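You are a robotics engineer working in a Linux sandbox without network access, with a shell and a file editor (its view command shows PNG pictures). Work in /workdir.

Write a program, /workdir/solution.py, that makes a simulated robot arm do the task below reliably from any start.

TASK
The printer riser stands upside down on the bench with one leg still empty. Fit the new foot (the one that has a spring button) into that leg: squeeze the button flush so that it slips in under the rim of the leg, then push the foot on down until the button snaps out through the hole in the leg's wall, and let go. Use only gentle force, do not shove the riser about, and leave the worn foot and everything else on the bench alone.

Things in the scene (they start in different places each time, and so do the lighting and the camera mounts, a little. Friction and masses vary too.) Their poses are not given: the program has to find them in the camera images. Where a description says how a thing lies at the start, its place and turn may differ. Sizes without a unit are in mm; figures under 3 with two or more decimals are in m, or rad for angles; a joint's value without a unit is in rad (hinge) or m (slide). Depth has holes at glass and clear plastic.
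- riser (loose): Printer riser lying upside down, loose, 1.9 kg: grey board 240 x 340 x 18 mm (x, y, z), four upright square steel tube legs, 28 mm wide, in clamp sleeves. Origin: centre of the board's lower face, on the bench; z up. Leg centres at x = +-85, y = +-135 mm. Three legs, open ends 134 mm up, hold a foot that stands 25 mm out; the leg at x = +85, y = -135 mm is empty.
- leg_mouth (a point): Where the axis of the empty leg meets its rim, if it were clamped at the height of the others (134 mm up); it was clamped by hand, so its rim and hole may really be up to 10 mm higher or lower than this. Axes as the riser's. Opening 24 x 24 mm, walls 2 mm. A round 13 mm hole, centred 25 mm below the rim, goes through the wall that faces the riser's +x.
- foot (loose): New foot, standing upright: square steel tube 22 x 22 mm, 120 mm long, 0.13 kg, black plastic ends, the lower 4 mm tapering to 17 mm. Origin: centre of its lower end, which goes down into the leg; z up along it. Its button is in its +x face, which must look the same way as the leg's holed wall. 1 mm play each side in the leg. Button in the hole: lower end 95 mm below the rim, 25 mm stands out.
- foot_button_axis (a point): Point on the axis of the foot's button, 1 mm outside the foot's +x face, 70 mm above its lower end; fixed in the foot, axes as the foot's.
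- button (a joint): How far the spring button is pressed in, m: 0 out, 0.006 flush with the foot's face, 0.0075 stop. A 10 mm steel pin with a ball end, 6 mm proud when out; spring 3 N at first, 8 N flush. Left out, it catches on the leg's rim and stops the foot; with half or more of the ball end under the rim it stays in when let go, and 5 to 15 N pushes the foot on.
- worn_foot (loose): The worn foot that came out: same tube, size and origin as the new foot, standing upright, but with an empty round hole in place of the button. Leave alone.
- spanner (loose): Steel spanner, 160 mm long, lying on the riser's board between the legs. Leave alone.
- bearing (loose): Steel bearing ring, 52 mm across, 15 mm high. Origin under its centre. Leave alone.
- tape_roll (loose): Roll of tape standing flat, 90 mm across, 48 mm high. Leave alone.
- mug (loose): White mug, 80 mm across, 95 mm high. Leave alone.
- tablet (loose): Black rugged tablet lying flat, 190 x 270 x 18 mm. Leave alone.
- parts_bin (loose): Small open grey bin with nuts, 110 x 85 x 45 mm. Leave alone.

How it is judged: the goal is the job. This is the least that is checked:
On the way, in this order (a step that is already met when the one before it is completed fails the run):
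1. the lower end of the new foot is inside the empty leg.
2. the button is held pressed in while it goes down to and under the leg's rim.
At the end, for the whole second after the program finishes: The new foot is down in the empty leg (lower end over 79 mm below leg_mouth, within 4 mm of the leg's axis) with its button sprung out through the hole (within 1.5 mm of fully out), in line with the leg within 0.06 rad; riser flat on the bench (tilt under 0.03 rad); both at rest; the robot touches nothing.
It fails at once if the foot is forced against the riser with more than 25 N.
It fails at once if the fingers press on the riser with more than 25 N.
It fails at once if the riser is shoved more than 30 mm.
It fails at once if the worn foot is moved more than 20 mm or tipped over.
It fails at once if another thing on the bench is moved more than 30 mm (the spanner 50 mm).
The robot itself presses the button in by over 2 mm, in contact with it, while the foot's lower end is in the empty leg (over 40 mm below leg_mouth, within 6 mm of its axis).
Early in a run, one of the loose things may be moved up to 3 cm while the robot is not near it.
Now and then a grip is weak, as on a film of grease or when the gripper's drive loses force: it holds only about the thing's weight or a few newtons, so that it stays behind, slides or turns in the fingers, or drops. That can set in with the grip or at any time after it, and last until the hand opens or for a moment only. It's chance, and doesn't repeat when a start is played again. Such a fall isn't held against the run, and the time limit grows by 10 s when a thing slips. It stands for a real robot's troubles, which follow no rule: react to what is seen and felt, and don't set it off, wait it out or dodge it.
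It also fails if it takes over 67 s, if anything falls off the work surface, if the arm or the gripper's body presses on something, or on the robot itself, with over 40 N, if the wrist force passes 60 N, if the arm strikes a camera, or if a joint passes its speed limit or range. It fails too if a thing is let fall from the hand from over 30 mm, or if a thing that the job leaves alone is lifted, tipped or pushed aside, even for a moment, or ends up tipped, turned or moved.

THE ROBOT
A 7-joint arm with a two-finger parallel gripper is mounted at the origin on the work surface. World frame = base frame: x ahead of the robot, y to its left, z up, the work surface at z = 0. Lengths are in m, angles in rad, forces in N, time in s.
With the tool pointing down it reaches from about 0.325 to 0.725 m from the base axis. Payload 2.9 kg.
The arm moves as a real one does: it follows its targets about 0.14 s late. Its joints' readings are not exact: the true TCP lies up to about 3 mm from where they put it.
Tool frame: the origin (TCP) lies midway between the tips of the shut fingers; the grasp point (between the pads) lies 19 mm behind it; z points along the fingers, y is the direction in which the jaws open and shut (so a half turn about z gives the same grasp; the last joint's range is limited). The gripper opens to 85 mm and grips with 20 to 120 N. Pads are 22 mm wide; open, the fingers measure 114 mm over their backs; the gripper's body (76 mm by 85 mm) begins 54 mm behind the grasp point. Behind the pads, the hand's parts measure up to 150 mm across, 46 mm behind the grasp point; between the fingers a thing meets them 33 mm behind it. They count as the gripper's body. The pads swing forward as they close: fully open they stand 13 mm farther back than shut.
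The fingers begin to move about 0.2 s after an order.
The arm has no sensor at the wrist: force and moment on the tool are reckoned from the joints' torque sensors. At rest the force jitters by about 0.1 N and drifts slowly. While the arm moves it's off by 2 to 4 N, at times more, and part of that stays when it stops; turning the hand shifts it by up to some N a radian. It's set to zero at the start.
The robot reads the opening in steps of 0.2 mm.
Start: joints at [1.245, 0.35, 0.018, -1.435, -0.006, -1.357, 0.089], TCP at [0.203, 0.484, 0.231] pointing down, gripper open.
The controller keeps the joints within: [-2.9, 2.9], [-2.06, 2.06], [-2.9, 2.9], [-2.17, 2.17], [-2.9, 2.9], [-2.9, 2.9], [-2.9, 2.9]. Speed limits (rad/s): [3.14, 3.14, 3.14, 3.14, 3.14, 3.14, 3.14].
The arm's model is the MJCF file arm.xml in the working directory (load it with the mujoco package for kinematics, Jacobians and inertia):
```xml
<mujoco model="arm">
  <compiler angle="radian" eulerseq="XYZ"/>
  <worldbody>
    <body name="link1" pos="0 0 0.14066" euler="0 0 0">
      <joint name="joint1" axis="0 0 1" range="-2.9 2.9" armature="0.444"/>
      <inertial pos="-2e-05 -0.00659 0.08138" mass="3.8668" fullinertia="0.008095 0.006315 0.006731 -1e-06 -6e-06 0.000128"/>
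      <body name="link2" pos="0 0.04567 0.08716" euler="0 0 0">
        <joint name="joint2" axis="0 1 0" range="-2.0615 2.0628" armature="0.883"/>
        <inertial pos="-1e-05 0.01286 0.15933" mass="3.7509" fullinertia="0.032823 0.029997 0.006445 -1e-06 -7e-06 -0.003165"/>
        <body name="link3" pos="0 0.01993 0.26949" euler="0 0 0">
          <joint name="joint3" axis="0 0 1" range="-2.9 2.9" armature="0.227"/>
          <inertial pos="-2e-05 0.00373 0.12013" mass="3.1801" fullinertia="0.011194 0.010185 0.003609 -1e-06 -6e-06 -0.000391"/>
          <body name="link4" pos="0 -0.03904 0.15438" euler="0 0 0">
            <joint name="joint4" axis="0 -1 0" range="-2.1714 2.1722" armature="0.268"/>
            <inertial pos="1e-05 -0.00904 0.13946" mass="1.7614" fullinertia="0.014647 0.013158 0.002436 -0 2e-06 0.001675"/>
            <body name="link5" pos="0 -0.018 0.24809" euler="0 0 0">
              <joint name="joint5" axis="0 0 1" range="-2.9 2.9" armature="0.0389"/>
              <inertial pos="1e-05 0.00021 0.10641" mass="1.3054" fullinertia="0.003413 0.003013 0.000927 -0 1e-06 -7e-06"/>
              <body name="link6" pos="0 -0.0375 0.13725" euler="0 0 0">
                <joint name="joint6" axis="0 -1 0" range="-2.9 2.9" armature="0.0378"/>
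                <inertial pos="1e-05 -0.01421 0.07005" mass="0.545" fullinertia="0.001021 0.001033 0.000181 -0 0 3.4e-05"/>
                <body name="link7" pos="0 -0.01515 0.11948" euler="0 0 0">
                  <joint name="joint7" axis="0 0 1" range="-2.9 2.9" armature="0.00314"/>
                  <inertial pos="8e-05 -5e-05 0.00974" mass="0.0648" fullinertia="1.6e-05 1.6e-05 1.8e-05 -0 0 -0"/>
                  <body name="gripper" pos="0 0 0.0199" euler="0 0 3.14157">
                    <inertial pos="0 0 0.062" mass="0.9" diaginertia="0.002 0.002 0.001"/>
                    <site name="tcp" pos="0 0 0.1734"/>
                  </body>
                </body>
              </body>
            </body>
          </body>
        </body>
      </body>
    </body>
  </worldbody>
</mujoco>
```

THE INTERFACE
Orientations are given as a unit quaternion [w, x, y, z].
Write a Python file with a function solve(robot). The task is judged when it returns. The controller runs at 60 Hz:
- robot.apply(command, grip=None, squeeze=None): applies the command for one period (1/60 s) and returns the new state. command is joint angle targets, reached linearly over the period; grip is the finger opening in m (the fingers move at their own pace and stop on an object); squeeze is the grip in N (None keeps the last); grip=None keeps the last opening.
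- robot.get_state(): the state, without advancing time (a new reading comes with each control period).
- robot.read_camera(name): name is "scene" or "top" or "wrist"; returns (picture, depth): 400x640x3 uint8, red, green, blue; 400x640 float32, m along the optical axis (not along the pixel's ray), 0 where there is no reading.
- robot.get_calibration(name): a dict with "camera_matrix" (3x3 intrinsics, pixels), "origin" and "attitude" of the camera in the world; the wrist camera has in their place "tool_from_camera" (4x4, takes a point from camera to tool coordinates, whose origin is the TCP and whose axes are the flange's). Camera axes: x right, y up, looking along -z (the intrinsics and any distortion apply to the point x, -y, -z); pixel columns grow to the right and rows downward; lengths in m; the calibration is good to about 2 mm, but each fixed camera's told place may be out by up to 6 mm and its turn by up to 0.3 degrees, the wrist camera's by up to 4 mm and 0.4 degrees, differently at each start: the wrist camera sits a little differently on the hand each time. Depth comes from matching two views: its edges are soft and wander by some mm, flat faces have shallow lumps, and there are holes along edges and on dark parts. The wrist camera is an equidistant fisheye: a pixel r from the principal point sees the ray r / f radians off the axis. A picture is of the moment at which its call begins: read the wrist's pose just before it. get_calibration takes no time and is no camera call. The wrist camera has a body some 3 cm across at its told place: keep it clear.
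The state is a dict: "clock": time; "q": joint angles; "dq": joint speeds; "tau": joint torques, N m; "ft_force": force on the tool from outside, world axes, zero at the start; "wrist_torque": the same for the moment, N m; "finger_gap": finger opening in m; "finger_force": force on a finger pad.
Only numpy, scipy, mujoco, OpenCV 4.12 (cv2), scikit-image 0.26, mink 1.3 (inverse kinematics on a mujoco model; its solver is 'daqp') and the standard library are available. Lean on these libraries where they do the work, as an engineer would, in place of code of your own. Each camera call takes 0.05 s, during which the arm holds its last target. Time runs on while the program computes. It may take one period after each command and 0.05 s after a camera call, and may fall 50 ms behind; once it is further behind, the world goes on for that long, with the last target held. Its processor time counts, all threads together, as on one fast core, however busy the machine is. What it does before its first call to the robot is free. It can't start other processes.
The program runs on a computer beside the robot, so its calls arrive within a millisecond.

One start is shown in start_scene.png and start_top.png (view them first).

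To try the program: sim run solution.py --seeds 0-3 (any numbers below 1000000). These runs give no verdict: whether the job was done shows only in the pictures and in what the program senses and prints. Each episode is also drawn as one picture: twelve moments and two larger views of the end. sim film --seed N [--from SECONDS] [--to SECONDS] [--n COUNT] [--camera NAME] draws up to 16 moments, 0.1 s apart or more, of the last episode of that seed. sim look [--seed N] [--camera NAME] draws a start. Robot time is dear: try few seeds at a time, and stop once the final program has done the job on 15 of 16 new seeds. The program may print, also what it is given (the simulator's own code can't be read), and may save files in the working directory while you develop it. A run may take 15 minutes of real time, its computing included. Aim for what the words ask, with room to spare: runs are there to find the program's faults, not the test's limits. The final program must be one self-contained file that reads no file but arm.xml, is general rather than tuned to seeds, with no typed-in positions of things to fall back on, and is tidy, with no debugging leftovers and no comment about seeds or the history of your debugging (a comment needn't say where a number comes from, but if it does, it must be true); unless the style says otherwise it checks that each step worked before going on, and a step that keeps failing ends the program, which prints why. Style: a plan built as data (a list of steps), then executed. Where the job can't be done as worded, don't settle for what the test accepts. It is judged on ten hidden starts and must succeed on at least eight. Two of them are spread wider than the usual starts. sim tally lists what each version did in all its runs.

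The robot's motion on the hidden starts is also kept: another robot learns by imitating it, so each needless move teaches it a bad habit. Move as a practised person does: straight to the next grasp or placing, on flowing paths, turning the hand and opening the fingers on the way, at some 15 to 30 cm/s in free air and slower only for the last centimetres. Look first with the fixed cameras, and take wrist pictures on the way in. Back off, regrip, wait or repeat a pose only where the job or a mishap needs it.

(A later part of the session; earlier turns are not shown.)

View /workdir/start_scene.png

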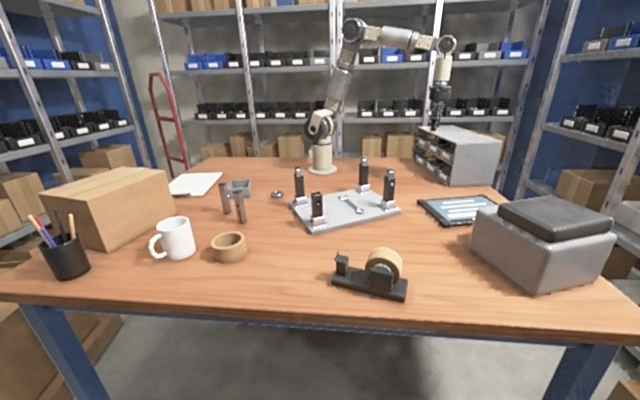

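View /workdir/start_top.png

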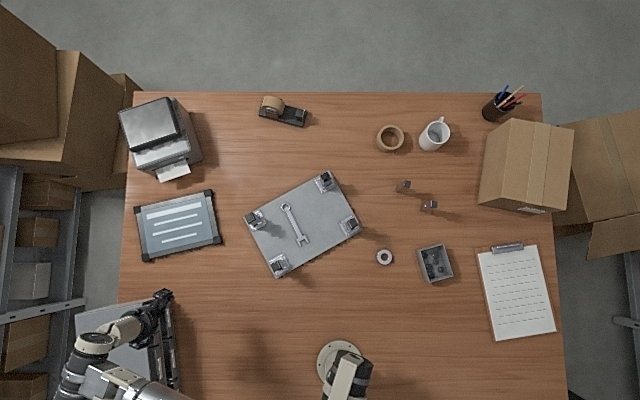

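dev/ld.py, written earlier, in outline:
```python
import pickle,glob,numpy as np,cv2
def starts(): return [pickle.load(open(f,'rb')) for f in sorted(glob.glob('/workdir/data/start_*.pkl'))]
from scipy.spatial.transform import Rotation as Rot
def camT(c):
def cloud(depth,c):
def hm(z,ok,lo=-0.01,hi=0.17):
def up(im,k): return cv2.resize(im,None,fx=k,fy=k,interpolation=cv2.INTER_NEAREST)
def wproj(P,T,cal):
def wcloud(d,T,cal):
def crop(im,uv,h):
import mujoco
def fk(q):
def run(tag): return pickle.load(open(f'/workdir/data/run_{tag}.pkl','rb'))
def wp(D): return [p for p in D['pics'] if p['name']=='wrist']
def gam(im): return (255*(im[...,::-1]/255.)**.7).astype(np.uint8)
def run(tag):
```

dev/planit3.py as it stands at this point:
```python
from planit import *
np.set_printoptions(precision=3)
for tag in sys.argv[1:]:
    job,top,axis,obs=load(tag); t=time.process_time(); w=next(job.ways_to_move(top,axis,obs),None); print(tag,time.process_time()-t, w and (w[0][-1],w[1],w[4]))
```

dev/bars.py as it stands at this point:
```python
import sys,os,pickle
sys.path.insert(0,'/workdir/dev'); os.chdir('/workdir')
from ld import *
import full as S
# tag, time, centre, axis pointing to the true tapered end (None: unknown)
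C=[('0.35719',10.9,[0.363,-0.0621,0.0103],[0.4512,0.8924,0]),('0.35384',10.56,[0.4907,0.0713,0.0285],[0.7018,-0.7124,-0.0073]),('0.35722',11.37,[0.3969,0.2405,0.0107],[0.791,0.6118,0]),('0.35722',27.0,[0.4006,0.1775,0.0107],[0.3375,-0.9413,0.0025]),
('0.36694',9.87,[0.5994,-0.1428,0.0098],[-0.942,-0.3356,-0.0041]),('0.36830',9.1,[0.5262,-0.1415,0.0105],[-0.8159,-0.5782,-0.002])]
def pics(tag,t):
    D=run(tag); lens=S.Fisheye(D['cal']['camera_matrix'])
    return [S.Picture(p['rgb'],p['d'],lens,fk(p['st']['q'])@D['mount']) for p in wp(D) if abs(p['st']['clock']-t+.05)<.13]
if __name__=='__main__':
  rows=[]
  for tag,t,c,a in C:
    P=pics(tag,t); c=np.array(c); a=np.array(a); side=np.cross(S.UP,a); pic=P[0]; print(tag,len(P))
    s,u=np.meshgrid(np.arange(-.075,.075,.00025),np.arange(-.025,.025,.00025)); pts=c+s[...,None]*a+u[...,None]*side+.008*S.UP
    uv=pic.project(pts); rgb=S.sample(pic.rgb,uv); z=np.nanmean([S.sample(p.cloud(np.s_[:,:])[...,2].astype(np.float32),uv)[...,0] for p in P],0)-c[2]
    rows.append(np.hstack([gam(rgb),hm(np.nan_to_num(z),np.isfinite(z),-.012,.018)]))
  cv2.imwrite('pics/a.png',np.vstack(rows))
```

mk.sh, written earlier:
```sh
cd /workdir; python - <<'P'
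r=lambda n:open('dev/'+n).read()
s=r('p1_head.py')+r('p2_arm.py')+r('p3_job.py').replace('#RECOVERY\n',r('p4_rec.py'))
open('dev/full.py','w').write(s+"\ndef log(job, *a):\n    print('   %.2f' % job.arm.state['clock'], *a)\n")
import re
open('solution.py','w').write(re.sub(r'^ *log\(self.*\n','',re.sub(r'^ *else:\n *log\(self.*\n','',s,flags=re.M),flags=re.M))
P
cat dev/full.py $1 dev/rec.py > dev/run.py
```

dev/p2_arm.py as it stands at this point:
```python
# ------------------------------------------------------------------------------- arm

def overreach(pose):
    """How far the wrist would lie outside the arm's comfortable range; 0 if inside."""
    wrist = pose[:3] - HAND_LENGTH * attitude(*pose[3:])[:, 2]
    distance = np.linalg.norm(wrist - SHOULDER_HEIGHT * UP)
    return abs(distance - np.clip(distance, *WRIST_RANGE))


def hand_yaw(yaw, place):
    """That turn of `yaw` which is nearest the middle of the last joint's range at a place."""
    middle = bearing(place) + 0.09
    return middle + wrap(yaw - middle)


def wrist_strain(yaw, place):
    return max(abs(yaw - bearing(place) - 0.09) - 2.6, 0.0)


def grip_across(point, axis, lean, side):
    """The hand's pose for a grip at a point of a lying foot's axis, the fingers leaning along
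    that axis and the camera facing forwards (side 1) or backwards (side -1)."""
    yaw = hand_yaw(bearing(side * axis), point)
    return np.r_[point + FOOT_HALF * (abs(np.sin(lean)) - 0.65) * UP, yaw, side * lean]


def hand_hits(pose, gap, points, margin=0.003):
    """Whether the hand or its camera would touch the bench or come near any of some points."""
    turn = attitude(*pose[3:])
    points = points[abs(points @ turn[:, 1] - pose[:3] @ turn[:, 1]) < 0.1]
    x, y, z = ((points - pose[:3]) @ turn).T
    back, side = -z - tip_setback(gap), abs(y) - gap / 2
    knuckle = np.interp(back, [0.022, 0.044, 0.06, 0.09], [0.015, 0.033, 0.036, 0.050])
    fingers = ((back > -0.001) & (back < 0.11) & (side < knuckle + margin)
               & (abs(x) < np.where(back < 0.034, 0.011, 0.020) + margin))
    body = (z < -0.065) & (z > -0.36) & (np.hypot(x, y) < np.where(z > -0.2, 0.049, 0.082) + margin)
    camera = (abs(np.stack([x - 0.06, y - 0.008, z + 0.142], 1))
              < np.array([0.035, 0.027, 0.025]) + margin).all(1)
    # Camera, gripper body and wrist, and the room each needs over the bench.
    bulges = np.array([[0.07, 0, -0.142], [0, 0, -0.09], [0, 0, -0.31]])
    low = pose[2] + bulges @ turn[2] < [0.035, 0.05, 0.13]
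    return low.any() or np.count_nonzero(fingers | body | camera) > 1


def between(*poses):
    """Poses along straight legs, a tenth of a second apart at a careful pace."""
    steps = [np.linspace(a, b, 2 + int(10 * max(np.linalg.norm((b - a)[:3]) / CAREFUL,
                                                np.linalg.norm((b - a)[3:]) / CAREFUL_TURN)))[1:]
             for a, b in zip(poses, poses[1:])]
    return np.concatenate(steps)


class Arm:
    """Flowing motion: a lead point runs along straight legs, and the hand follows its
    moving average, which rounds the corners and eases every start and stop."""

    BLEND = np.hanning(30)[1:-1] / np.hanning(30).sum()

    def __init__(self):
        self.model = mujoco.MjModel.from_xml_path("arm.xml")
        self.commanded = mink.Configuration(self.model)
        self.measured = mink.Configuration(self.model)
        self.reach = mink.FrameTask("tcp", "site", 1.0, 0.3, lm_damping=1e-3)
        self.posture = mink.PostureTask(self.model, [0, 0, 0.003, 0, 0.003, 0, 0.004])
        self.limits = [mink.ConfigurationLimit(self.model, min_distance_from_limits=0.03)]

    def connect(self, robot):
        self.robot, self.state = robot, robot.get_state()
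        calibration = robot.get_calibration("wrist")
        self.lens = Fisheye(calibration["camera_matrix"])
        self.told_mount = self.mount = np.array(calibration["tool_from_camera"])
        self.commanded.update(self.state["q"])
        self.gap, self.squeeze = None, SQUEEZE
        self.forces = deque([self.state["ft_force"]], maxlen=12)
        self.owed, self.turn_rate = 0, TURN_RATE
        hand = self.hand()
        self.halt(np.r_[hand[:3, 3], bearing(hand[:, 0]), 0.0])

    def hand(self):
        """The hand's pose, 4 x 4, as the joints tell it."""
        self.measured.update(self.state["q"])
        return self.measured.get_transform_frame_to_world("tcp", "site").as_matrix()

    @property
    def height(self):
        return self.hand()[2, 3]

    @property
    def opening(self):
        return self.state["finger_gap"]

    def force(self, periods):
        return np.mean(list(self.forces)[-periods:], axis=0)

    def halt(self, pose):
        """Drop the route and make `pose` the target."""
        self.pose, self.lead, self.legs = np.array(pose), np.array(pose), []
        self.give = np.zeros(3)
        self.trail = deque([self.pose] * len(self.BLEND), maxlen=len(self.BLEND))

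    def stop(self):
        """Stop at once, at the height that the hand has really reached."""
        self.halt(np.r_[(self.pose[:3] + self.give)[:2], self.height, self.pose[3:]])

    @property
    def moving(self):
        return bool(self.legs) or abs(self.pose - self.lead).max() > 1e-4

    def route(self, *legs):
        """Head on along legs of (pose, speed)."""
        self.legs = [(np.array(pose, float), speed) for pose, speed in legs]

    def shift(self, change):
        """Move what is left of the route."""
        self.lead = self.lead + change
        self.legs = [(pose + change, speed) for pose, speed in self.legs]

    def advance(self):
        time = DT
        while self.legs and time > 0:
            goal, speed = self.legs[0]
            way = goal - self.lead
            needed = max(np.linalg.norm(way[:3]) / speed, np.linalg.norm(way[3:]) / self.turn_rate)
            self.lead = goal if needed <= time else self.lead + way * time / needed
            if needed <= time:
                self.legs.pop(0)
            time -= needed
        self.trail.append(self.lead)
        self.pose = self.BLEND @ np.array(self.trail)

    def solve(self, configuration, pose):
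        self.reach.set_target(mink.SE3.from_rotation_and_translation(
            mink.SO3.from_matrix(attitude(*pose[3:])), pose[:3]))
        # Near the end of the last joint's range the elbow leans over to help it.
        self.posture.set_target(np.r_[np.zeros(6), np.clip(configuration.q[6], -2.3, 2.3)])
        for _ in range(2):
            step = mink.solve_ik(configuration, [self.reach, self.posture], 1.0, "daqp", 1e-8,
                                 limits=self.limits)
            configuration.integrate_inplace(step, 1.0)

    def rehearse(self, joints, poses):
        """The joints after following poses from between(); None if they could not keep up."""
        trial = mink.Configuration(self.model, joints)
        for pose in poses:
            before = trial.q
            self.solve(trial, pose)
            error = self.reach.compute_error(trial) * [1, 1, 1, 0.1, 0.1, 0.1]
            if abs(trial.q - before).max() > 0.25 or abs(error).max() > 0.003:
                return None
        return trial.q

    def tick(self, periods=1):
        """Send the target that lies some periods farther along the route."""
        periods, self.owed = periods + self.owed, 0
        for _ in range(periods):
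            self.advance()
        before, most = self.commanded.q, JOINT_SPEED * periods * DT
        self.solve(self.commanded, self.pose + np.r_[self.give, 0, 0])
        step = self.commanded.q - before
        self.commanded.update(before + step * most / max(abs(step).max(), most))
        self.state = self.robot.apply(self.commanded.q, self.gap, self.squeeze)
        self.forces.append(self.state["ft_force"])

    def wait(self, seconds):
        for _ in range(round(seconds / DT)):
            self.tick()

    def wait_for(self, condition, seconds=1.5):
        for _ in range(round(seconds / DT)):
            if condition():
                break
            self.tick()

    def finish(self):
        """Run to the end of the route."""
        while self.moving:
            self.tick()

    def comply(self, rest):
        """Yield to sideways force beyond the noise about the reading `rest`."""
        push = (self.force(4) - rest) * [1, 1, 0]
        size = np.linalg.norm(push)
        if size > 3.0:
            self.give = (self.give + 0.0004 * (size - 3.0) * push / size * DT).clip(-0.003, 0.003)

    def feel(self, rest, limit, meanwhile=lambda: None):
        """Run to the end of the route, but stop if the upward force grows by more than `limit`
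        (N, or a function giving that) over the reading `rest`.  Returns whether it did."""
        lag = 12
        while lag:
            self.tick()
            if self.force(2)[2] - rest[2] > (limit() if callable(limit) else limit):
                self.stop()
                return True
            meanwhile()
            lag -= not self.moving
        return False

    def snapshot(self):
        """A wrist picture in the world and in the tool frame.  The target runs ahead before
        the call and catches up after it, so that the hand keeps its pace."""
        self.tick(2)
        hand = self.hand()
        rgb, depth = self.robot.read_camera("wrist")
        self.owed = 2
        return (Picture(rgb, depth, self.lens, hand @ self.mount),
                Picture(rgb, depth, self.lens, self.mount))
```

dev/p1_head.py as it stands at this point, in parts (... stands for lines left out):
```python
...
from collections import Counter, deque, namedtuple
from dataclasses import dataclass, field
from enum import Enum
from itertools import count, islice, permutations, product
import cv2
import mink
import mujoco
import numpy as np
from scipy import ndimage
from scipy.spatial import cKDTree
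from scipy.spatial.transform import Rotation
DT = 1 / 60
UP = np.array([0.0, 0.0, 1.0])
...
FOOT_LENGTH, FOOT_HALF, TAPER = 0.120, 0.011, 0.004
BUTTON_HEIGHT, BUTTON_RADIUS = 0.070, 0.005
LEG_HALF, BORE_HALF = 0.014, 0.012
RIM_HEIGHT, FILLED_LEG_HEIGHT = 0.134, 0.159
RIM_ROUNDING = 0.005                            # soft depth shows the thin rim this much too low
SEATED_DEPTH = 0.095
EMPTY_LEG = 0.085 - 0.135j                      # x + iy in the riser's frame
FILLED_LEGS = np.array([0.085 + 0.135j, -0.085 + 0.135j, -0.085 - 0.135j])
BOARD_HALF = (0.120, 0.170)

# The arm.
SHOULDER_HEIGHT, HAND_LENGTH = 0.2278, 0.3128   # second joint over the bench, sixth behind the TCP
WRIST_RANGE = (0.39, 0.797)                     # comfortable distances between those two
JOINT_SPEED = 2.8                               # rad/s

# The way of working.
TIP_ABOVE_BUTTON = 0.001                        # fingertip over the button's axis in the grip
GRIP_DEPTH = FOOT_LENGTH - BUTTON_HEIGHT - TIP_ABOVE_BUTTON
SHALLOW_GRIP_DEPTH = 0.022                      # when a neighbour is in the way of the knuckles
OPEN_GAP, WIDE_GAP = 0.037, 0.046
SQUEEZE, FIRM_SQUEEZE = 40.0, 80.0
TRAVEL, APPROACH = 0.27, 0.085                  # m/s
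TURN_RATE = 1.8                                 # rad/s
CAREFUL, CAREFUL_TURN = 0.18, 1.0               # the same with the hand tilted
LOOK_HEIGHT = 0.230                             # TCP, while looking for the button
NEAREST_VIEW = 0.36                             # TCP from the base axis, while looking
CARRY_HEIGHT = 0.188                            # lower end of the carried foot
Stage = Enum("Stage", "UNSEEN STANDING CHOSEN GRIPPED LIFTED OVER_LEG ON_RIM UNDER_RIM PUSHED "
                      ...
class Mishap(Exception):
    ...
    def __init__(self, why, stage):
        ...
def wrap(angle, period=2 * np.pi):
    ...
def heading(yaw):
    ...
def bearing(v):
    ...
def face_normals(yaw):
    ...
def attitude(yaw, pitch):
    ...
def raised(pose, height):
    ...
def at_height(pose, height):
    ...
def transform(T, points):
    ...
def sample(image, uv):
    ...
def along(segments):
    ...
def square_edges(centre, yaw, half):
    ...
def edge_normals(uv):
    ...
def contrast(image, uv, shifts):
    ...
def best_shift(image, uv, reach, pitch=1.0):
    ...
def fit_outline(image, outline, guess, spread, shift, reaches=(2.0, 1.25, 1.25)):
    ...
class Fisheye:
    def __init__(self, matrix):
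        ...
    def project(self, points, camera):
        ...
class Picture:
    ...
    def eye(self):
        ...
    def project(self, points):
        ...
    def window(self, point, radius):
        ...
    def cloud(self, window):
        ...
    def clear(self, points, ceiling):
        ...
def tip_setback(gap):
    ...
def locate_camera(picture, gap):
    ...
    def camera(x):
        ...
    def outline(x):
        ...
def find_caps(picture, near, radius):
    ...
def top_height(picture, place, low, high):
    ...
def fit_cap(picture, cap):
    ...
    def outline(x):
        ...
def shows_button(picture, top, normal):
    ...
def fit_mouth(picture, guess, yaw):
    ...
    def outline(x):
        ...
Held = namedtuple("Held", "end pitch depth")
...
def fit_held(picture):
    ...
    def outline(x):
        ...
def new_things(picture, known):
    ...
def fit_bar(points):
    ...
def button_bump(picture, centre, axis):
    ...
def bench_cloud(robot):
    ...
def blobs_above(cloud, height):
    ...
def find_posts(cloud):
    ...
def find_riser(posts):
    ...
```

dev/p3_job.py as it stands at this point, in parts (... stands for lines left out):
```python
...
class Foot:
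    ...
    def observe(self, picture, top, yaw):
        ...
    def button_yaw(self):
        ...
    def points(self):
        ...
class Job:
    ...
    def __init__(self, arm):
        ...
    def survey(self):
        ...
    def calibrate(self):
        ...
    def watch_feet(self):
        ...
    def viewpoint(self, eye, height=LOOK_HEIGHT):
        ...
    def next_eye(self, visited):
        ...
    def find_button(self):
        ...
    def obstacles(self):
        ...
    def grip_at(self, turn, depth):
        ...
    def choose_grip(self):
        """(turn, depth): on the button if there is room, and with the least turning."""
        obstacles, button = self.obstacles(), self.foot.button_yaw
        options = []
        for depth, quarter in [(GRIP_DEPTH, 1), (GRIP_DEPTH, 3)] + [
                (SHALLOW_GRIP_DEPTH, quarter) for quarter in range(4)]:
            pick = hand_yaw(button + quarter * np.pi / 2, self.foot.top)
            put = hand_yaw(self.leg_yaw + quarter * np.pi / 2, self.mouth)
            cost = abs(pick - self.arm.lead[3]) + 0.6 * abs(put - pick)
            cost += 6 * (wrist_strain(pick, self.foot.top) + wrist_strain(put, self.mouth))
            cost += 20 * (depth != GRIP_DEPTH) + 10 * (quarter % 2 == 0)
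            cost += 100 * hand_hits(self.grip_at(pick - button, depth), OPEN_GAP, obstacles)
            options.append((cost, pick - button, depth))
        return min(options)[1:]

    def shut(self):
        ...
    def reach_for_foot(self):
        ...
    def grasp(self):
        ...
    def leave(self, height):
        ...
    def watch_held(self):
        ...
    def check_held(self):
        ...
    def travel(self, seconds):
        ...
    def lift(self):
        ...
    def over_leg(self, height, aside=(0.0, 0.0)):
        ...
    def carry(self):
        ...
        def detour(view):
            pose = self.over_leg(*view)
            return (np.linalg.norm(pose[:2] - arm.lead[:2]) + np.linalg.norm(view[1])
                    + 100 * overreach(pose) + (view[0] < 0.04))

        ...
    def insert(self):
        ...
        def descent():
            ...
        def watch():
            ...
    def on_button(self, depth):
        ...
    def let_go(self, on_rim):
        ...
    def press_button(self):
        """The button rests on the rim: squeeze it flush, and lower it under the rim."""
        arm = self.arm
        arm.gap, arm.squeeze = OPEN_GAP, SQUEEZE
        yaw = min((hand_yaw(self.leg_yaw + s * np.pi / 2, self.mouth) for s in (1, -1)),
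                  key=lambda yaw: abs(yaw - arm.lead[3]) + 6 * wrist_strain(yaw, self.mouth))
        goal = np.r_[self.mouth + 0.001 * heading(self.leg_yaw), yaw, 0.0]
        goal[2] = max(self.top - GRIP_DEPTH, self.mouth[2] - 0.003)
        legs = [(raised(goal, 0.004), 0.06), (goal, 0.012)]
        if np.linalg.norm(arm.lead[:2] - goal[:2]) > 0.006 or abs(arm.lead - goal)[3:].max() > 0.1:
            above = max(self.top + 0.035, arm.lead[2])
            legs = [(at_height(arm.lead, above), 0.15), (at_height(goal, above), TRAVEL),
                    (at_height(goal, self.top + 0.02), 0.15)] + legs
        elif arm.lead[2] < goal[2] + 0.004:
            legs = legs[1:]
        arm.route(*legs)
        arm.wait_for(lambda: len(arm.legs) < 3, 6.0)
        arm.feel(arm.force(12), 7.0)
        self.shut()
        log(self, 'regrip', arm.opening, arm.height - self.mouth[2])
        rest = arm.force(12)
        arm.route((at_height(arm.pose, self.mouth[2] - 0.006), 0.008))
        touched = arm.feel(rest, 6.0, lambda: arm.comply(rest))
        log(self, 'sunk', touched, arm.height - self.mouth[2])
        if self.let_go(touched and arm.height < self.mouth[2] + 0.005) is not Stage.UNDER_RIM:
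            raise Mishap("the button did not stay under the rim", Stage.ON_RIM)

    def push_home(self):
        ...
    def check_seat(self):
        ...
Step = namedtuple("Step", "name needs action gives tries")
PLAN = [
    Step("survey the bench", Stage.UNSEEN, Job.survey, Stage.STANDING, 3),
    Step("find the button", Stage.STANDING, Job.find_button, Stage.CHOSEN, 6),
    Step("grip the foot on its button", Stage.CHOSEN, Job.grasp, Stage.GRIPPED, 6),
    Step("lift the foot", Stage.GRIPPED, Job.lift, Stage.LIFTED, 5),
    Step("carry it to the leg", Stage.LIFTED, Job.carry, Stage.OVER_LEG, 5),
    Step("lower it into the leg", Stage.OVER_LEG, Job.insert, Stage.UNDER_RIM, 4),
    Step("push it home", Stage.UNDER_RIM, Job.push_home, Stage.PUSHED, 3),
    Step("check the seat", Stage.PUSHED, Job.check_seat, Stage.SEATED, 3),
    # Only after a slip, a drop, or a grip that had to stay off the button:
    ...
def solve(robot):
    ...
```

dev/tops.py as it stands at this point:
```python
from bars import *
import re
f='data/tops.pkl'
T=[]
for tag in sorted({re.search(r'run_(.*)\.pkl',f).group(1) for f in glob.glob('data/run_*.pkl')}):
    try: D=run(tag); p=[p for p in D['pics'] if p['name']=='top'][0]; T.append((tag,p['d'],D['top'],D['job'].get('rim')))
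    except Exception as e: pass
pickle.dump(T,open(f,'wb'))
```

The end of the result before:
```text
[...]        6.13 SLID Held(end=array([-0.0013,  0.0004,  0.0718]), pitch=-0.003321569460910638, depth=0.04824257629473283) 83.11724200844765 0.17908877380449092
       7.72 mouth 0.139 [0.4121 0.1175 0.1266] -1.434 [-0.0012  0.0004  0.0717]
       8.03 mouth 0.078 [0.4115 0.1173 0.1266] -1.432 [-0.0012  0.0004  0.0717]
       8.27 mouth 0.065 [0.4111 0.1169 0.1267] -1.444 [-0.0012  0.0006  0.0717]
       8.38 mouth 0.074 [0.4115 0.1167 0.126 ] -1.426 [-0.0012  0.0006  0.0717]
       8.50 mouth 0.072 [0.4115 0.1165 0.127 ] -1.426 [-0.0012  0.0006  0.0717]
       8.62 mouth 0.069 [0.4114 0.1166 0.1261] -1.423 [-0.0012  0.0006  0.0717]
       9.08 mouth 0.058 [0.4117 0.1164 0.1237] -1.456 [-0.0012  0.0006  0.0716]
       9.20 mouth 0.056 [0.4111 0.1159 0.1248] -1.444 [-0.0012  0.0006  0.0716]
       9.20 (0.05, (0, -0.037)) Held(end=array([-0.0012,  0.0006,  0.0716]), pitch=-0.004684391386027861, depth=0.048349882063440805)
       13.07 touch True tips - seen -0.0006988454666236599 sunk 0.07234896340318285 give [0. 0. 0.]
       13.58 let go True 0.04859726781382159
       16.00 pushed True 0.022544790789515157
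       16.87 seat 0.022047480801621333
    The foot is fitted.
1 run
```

```bash
cd /workdir/dev && python - <<'E'
from ld import *
D=run('0.37322'); print(D['job'])
for l in D['log']:
    if 4.9<l['clock']<10 and round(l['clock']*60)%6==0:
        T=fk(l['qc']); print('%.2f'%l['clock'],l['qc'].round(2),l['dq'].round(1),T[:3,3].round(3),'%.2f'%np.arctan2(T[1,0],T[0,0]))
E
```

```text
{'mouth': array([0.41141495, 0.11657886, 0.12566363]), 'leg_yaw': np.float64(-1.4377105084085116), 'rim': np.float64(0.12496478195056887), 'grip_turn': np.float64(-1.5707963267948948), 'grip_pose': array([ 0.53113361, -0.3234589 ,  0.0700327 , -0.09463272,  0.        ]), 'put_yaw': np.float64(3.2871865594898404), 'top': np.float64(0.17356204976439046), 'last_seen': array([0.41014971, 0.11644325, 0.12497812])}
5.00 [-0.48  0.7   0.   -1.32  0.   -1.12 -0.38] [-0.  0. -0. -0. -0.  0.  0.] [ 0.531 -0.323  0.07 ] -0.09
5.10 [-0.48  0.7   0.   -1.32  0.   -1.12 -0.38] [-0.  0. -0. -0.  0.  0. -0.] [ 0.531 -0.323  0.07 ] -0.09
5.20 [-0.48  0.7   0.   -1.32  0.   -1.12 -0.38] [-0.  -0.   0.   0.   0.1 -0.  -0. ] [ 0.531 -0.323  0.07 ] -0.09
5.30 [-0.48  0.7   0.   -1.32 -0.   -1.12 -0.38] [-0. -0. -0. -0.  0. -0. -0.] [ 0.531 -0.323  0.071] -0.09
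5.40 [-0.48  0.7   0.   -1.32 -0.   -1.13 -0.38] [-0. -0.  0. -0.  0. -0.  0.] [ 0.531 -0.323  0.075] -0.09
5.50 [-0.48  0.68  0.   -1.3  -0.   -1.15 -0.38] [ 0.   0.   0.   0.   0.  -0.2  0. ] [ 0.531 -0.323  0.087] -0.09
5.60 [-0.48  0.67  0.   -1.28 -0.   -1.19 -0.38] [-0.  -0.1 -0.   0.1 -0.  -0.3  0. ] [ 0.531 -0.323  0.105] -0.09
5.80 [-0.48  0.63  0.   -1.23 -0.   -1.28 -0.38] [-0.  -0.1 -0.   0.2 -0.  -0.4 -0. ] [ 0.531 -0.323  0.145] -0.09
5.90 [-0.48  0.62  0.   -1.2  -0.   -1.32 -0.38] [-0.  -0.2 -0.   0.3  0.  -0.4 -0. ] [ 0.531 -0.323  0.165] -0.09
6.00 [-0.48  0.61  0.   -1.17 -0.   -1.37 -0.39] [ 0.  -0.1 -0.   0.3 -0.  -0.4 -0. ] [ 0.531 -0.322  0.185] -0.09
6.10 [-0.47  0.59  0.   -1.15 -0.   -1.41 -0.43] [-0.  -0.2  0.   0.3 -0.  -0.4 -0.2] [ 0.529 -0.317  0.205] -0.04
6.20 [-0.46  0.55  0.02 -1.14 -0.01 -1.44 -0.51] [-0.  -0.2  0.   0.2 -0.  -0.4 -0.4] [ 0.526 -0.305  0.226] 0.06
6.30 [-0.44  0.52  0.01 -1.15 -0.   -1.47 -0.63] [ 0.2 -0.3  0.   0.  -0.  -0.3 -0.9] [ 0.521 -0.289  0.244] 0.20
6.40 [-0.42  0.47  0.01 -1.19  0.   -1.47 -0.76] [ 0.2 -0.4  0.  -0.1 -0.  -0.1 -1.2] [ 0.516 -0.271  0.256] 0.35
6.60 [-0.37  0.4   0.02 -1.29  0.01 -1.44 -1.06] [ 0.2 -0.4 -0.  -0.5  0.1  0.1 -1.5] [ 0.504 -0.229  0.259] 0.70
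6.70 [-0.34  0.37  0.02 -1.33  0.02 -1.43 -1.21] [ 0.3 -0.3 -0.  -0.5  0.1  0.1 -1.5] [ 0.498 -0.208  0.259] 0.88
6.90 [-0.26  0.31  0.02 -1.42  0.02 -1.41 -1.5 ] [ 0.4 -0.3  0.  -0.4 -0.   0.1 -1.5] [ 0.486 -0.165  0.258] 1.24
7.00 [-0.22  0.28  0.01 -1.45  0.01 -1.41 -1.64] [ 0.4 -0.3 -0.  -0.4 -0.   0.1 -1.5] [ 0.479 -0.143  0.258] 1.42
7.20 [-0.14  0.23  0.01 -1.52  0.01 -1.39 -1.91] [ 0.3 -0.3  0.  -0.3 -0.   0.1 -1.4] [ 0.467 -0.101  0.257] 1.78
7.30 [-0.09  0.21  0.01 -1.55  0.01 -1.39 -2.05] [ 0.5 -0.2 -0.1 -0.3  0.   0.  -1.4] [ 0.461 -0.079  0.257] 1.96
7.40 [-0.04  0.18  0.01 -1.58  0.01 -1.38 -2.2 ] [ 0.5 -0.2  0.  -0.3 -0.   0.1 -1.4] [ 0.453 -0.054  0.256] 2.17
7.50 [ 0.01  0.17  0.01 -1.6   0.01 -1.38 -2.31] [ 0.5 -0.2  0.  -0.3 -0.   0.1 -1.2] [ 0.448 -0.037  0.256] 2.32
7.60 [ 0.03  0.15  0.03 -1.63 -0.   -1.37 -2.43] [ 0.4 -0.2  0.  -0.3 -0.   0.  -1.3] [ 0.442 -0.016  0.256] 2.50
7.70 [ 0.06  0.13  0.06 -1.65 -0.   -1.37 -2.55] [ 0.3 -0.2  0.2 -0.2 -0.   0.  -1.2] [0.437 0.004 0.256] 2.66
7.80 [ 0.09  0.11  0.07 -1.67 -0.01 -1.37 -2.66] [ 0.3 -0.2  0.2 -0.2 -0.  -0.  -1. ] [0.431 0.023 0.256] 2.82
7.90 [ 0.12  0.1   0.09 -1.68 -0.01 -1.36 -2.77] [ 0.3 -0.1  0.2 -0.2 -0.   0.  -1.2] [0.426 0.043 0.254] 2.98
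8.00 [ 0.14  0.09  0.11 -1.7  -0.01 -1.35 -2.87] [ 0.3 -0.1  0.1 -0.2 -0.   0.1 -1.1] [0.421 0.061 0.251] 3.13
8.10 [ 0.16  0.1   0.14 -1.73 -0.07 -1.35 -2.87] [-0.6 -0.2  1.1 -0.2  0.   0.  -0.6] [0.415 0.057 0.24 ] -3.10
8.50 [ 1.32  0.27 -0.99 -1.56 -0.13 -1.35 -2.87] [ 2.8  0.4 -2.7  0.4 -0.   0.  -0. ] [0.424 0.055 0.321] -3.01
8.60 [ 1.56  0.3  -1.22 -1.53 -0.1  -1.34 -2.87] [ 2.7  0.4 -2.6  0.4  0.1  0.1 -0. ] [0.422 0.064 0.357] -2.98
8.70 [ 1.84  0.32 -1.5  -1.51 -0.05 -1.33 -2.87] [ 2.7  0.3 -2.4  0.3  0.2  0.1  0. ] [0.414 0.075 0.4  ] -2.96
8.80 [ 2.12  0.32 -1.77 -1.5   0.   -1.32 -2.87] [ 2.7  0.2 -2.6  0.3  0.5  0.1 -0. ] [0.404 0.08  0.437] -2.96
9.20 [ 2.46 -0.79 -1.19 -1.66 -0.74 -1.81 -2.08] [ 0.4 -2.6  2.  -0.3 -1.9 -1.6  2. ] [0.409 0.081 0.254] -2.97
9.30 [ 2.54 -1.02 -1.   -1.69 -0.89 -1.99 -1.91] [ 0.4 -2.5  2.1 -0.4 -1.9 -1.7  1.9] [0.411 0.086 0.247] -2.98
9.40 [ 2.69 -1.28 -0.77 -1.73 -1.04 -2.27 -1.7 ] [ 1.  -2.9  2.3 -0.4 -1.8 -2.5  2.2] [0.411 0.092 0.244] -2.99
9.50 [ 2.87 -1.49 -0.55 -1.77 -1.13 -2.52 -1.51] [ 1.6 -2.5  2.4 -0.4 -1.3 -2.7  2.1] [0.413 0.098 0.234] -3.01
9.60 [ 2.87 -1.48 -0.58 -1.77 -1.14 -2.5  -1.51] [ 1.2 -1.3  1.1 -0.3 -0.6 -1.2  1.1] [0.412 0.105 0.23 ] -3.01
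9.70 [ 2.87 -1.48 -0.6  -1.78 -1.14 -2.48 -1.51] [ 0.3 -0.3  0.2 -0.1 -0.3 -0.4  0.4] [0.411 0.111 0.225] -3.01
9.80 [ 2.87 -1.48 -0.61 -1.78 -1.15 -2.47 -1.51] [ 0.1 -0.   0.  -0.1 -0.1  0.1  0.1] [0.41  0.114 0.22 ] -3.01
9.90 [ 2.87 -1.49 -0.62 -1.79 -1.16 -2.46 -1.51] [ 0.  -0.   0.  -0.1 -0.1  0.1  0. ] [0.41  0.116 0.214] -3.01
```

```bash
cd /workdir && python - <<'E'
def sub(f,a,b):
    s=open(f).read(); assert s.count(a)==1,(f,a,s.count(a)); open(f,'w').write(s.replace(a,b))
h,a,j,r='dev/p1_head.py','dev/p2_arm.py','dev/p3_job.py','dev/p4_rec.py'
s=open(a).read(); i=s.index('def hand_yaw('); k=s.index('def grip_across(')
s=s[:i]+'''def last_joint(yaw, place):
    """The last joint's angle with the hand pointing down at a place."""
    return bearing(place) + ARM_OFFSET / np.linalg.norm(place[:2]) - yaw


def hand_yaw(yaw, place):
    """That turn of `yaw` which is nearest the middle of the last joint's range at a place."""
    angle = last_joint(yaw, place)
    return yaw + angle - wrap(angle)


def wrist_strain(yaw, place):
    """A cost, in radians of turning, for nearing the end of the last joint's range; at the end
    it outweighs every other way of doing the job."""
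    angle = abs(last_joint(yaw, place))
    return 6 * max(angle - 2.6, 0.0) + 50 * (angle > 2.78)


'''+s[k:]; open(a,'w').write(s)
sub(h,'''JOINT_SPEED = 2.8                               # rad/s
''','''ARM_OFFSET = 0.044                              # the hand stands so far aside of the arm's plane
JOINT_SPEED = 2.4                               # rad/s
''')
sub(a,'''[0, 0, 0.003, 0, 0.003, 0, 0.004])
''','''[0, 0, 0.003, 0, 0.003, 0, 0])
        self.posture.set_target(np.zeros(7))
''')
sub(a,'''        self.commanded = mink''','''        self.model.jnt_range[2] = -0.5, 0.5     # keeps the elbow up
        self.commanded = mink''')
sub(a,'''        # Near the end of the last joint's range the elbow leans over to help it.
        self.posture.set_target(np.r_[np.zeros(6), np.clip(configuration.q[6], -2.3, 2.3)])
''','')
sub(j,"cost += 6 * (wrist_strain(pick, self.foot.top) + wrist_strain(put, self.mouth))","cost += wrist_strain(pick, self.foot.top) + wrist_strain(put, self.mouth)")
sub(j,"+ 6 * wrist_strain(yaw, self.mouth))","+ wrist_strain(yaw, self.mouth))")
sub(j,"+ 100 * overreach(pose) + (view[0] < 0.04))","+ 100 * overreach(pose) + (wrist_strain(pose[3], pose) > 50) + (view[0] < 0.04))")
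E
sh dev/mk.sh; cd dev; OMP_NUM_THREADS=1 python planit3.py 0.35719 0.35384 0.36830 0.36694 | cut -c1-200
cat > helds.py <<'E'
from bars import *
import re
for tag in sorted({re.search(r'run_(.*)\.pkl',f).group(1) for f in glob.glob('data/run_*.pkl')}):
    D=run(tag)
    if 'mount' not in D: continue
    lens=S.Fisheye(D['cal']['camera_matrix'])
    H=[(p['st']['clock'],fk(p['st']['q'])[2,3],S.fit_held(S.Picture(p['rgb'],p['d'],lens,D['mount']))) for p in wp(D) if p['st']['finger_force']>25]
    print(tag,' '.join('%d'%round(h.pitch*1e3) if h else '-' for t,z,h in H))
E
python helds.py
```

```text
0.35719 0.21548204300000007 (array([ 0.388, -0.032,  0.003,  0.081,  0.   ]), [array([ 0.388, -0.032,  0.17 ,  0.081,  0.   ]), array([ 0.52 , -0.136,  0.17 ,  0.71 ,  0.005]), array([ 0.52 , -0.136, 
0.35384 0.29240978299999987 (array([ 0.473,  0.046,  0.021, -1.016,  0.   ]), [array([ 0.473,  0.046,  0.17 , -1.016,  0.   ]), array([ 0.452,  0.235,  0.17 , -0.387,  0.006]), array([ 0.452,  0.235, 
0.36830 0.13690911800000016 (array([ 0.551, -0.124,  0.011, -2.525,  0.75 ]), [array([ 0.551, -0.124,  0.17 , -2.525,  0.75 ]), array([ 0.549, -0.172,  0.17 , -2.525, -0.819]), array([ 0.549, -0.172, 
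0.36694 0.19679840399999993 (array([ 0.576, -0.151,  0.008, -2.799,  0.5  ]), [array([ 0.576, -0.151,  0.17 , -2.799,  0.5  ]), array([ 0.628, -0.086,  0.17 , -1.543, -1.067]), array([ 0.628, -0.086, 
0.34308 -7 -6 -6 -4 -5 -5 -5 -4 -5
0.34628 1 1 1 2 1 2 3 0 1 1 1 3 5 3 5
0.34734 4 1 1 6 0 4 4 6 6 2 7 8 9 7 6
0.35079 4 6 30 29 4 12 27 22 5 8 8 6 10 5 18 21
0.35325 3 1 3 1 3 1 3 2 3 3 3 3 3 2
0.35370 -3 -6 -3 -5 -4 -3 -3 -6 -5 -4 -4 -7 -6 -6 -3 -6
0.35384 2 3 2 6 3 5 6 7 6 5 5 5 3 5 4 3 4 7 5 7 6 11 19 24
0.35624 -1 -7 1 -3 -2 -3 -4 -2 -2 -3 -3
0.35665 3 3 3 5 4 5 6 4 6 5 5
0.35719 -4 -1 -4 0 -1 -3
0.35722 4 4 3 3 4 2 7 5 1 3 2 4 3 4 3 3 9 3 10 19 42
0.35771 -2 -6 -1 -3 -5 -5 -3 -1 -3 -4 -1 -2 1 -2
0.35803 1 -6 -2 -2 -1 -1 -1 -1 2 -4 9 19
0.35983 7 9 7 9 -1 1 -1 1 -1 -4 1 2 0 -1 3 -1 5 19 24
0.36379 -2 -1 -4 -2 -2 -5 -2 -5 -2 -2 -4 -1 0
0.36587 -1 0 -4 -3 -2 -4 -3 -3 -2 -6 -3 -2 -4
0.36694 -1 2 -1 -1 -3 0 -2 -2 -4 -2 -3 -2 -1 -5 1 24 78
0.36830 3 4
0.36903 -8 -7 -6 -7 -4 -6 -7 -5 -3 -6 -6 -3 20
0.37074 4 0 1 -2 -1 0 -1 1 -1 0 0 -1 -1 0 1
0.37322 32 -3 -4 -4 -3 -3 -4 -1 -1 -3 -4 -3 -5 -5 -2 -5 -1 -5 -1 2 4 12 20
0.37744 3 -2 0 1 1 0 2 2 0 2 1 3 0 1
0.37799 9 7 6 4 6 8 8 3 4 4 7 3 7 7 13
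0.37812 6 7 8 7 6 7 5 4 3 6 7 8 6 7 15 26
0.37824 2 -1 0 -2 1 -2 0 2 1 -2 0 -1 2 -3
0.37866 -1 35 -5 -4 -2 -4 -5 -2 -4 0 -4 -2 -6 -2 -3 -7 -2 -4 -8
0.37986 28 27 26 28 5 5 6 3 6 6 7 4 6 3 9 5 12 18 24
0.38057 4 1 3 3 3 6 1 1 3 2 0 4 8 11 20 23
0.38224 1 12 12 15 11 12 11 12 11 12 12 12 14
0.38281 2 1 1 -2 1 2 0
0.38309 -1 0 -2 -3 -3 -3 -1 -4 0 -1 -2 -2 -1 -2 -2
0.38340 0 -4 -4 -1 -4 -2 -2 -3 -3 -3 -2 -4
0.38430 -5 -9 -4 -5 1 3 -1 0 1 4 3 4 -1 6 27 54
```

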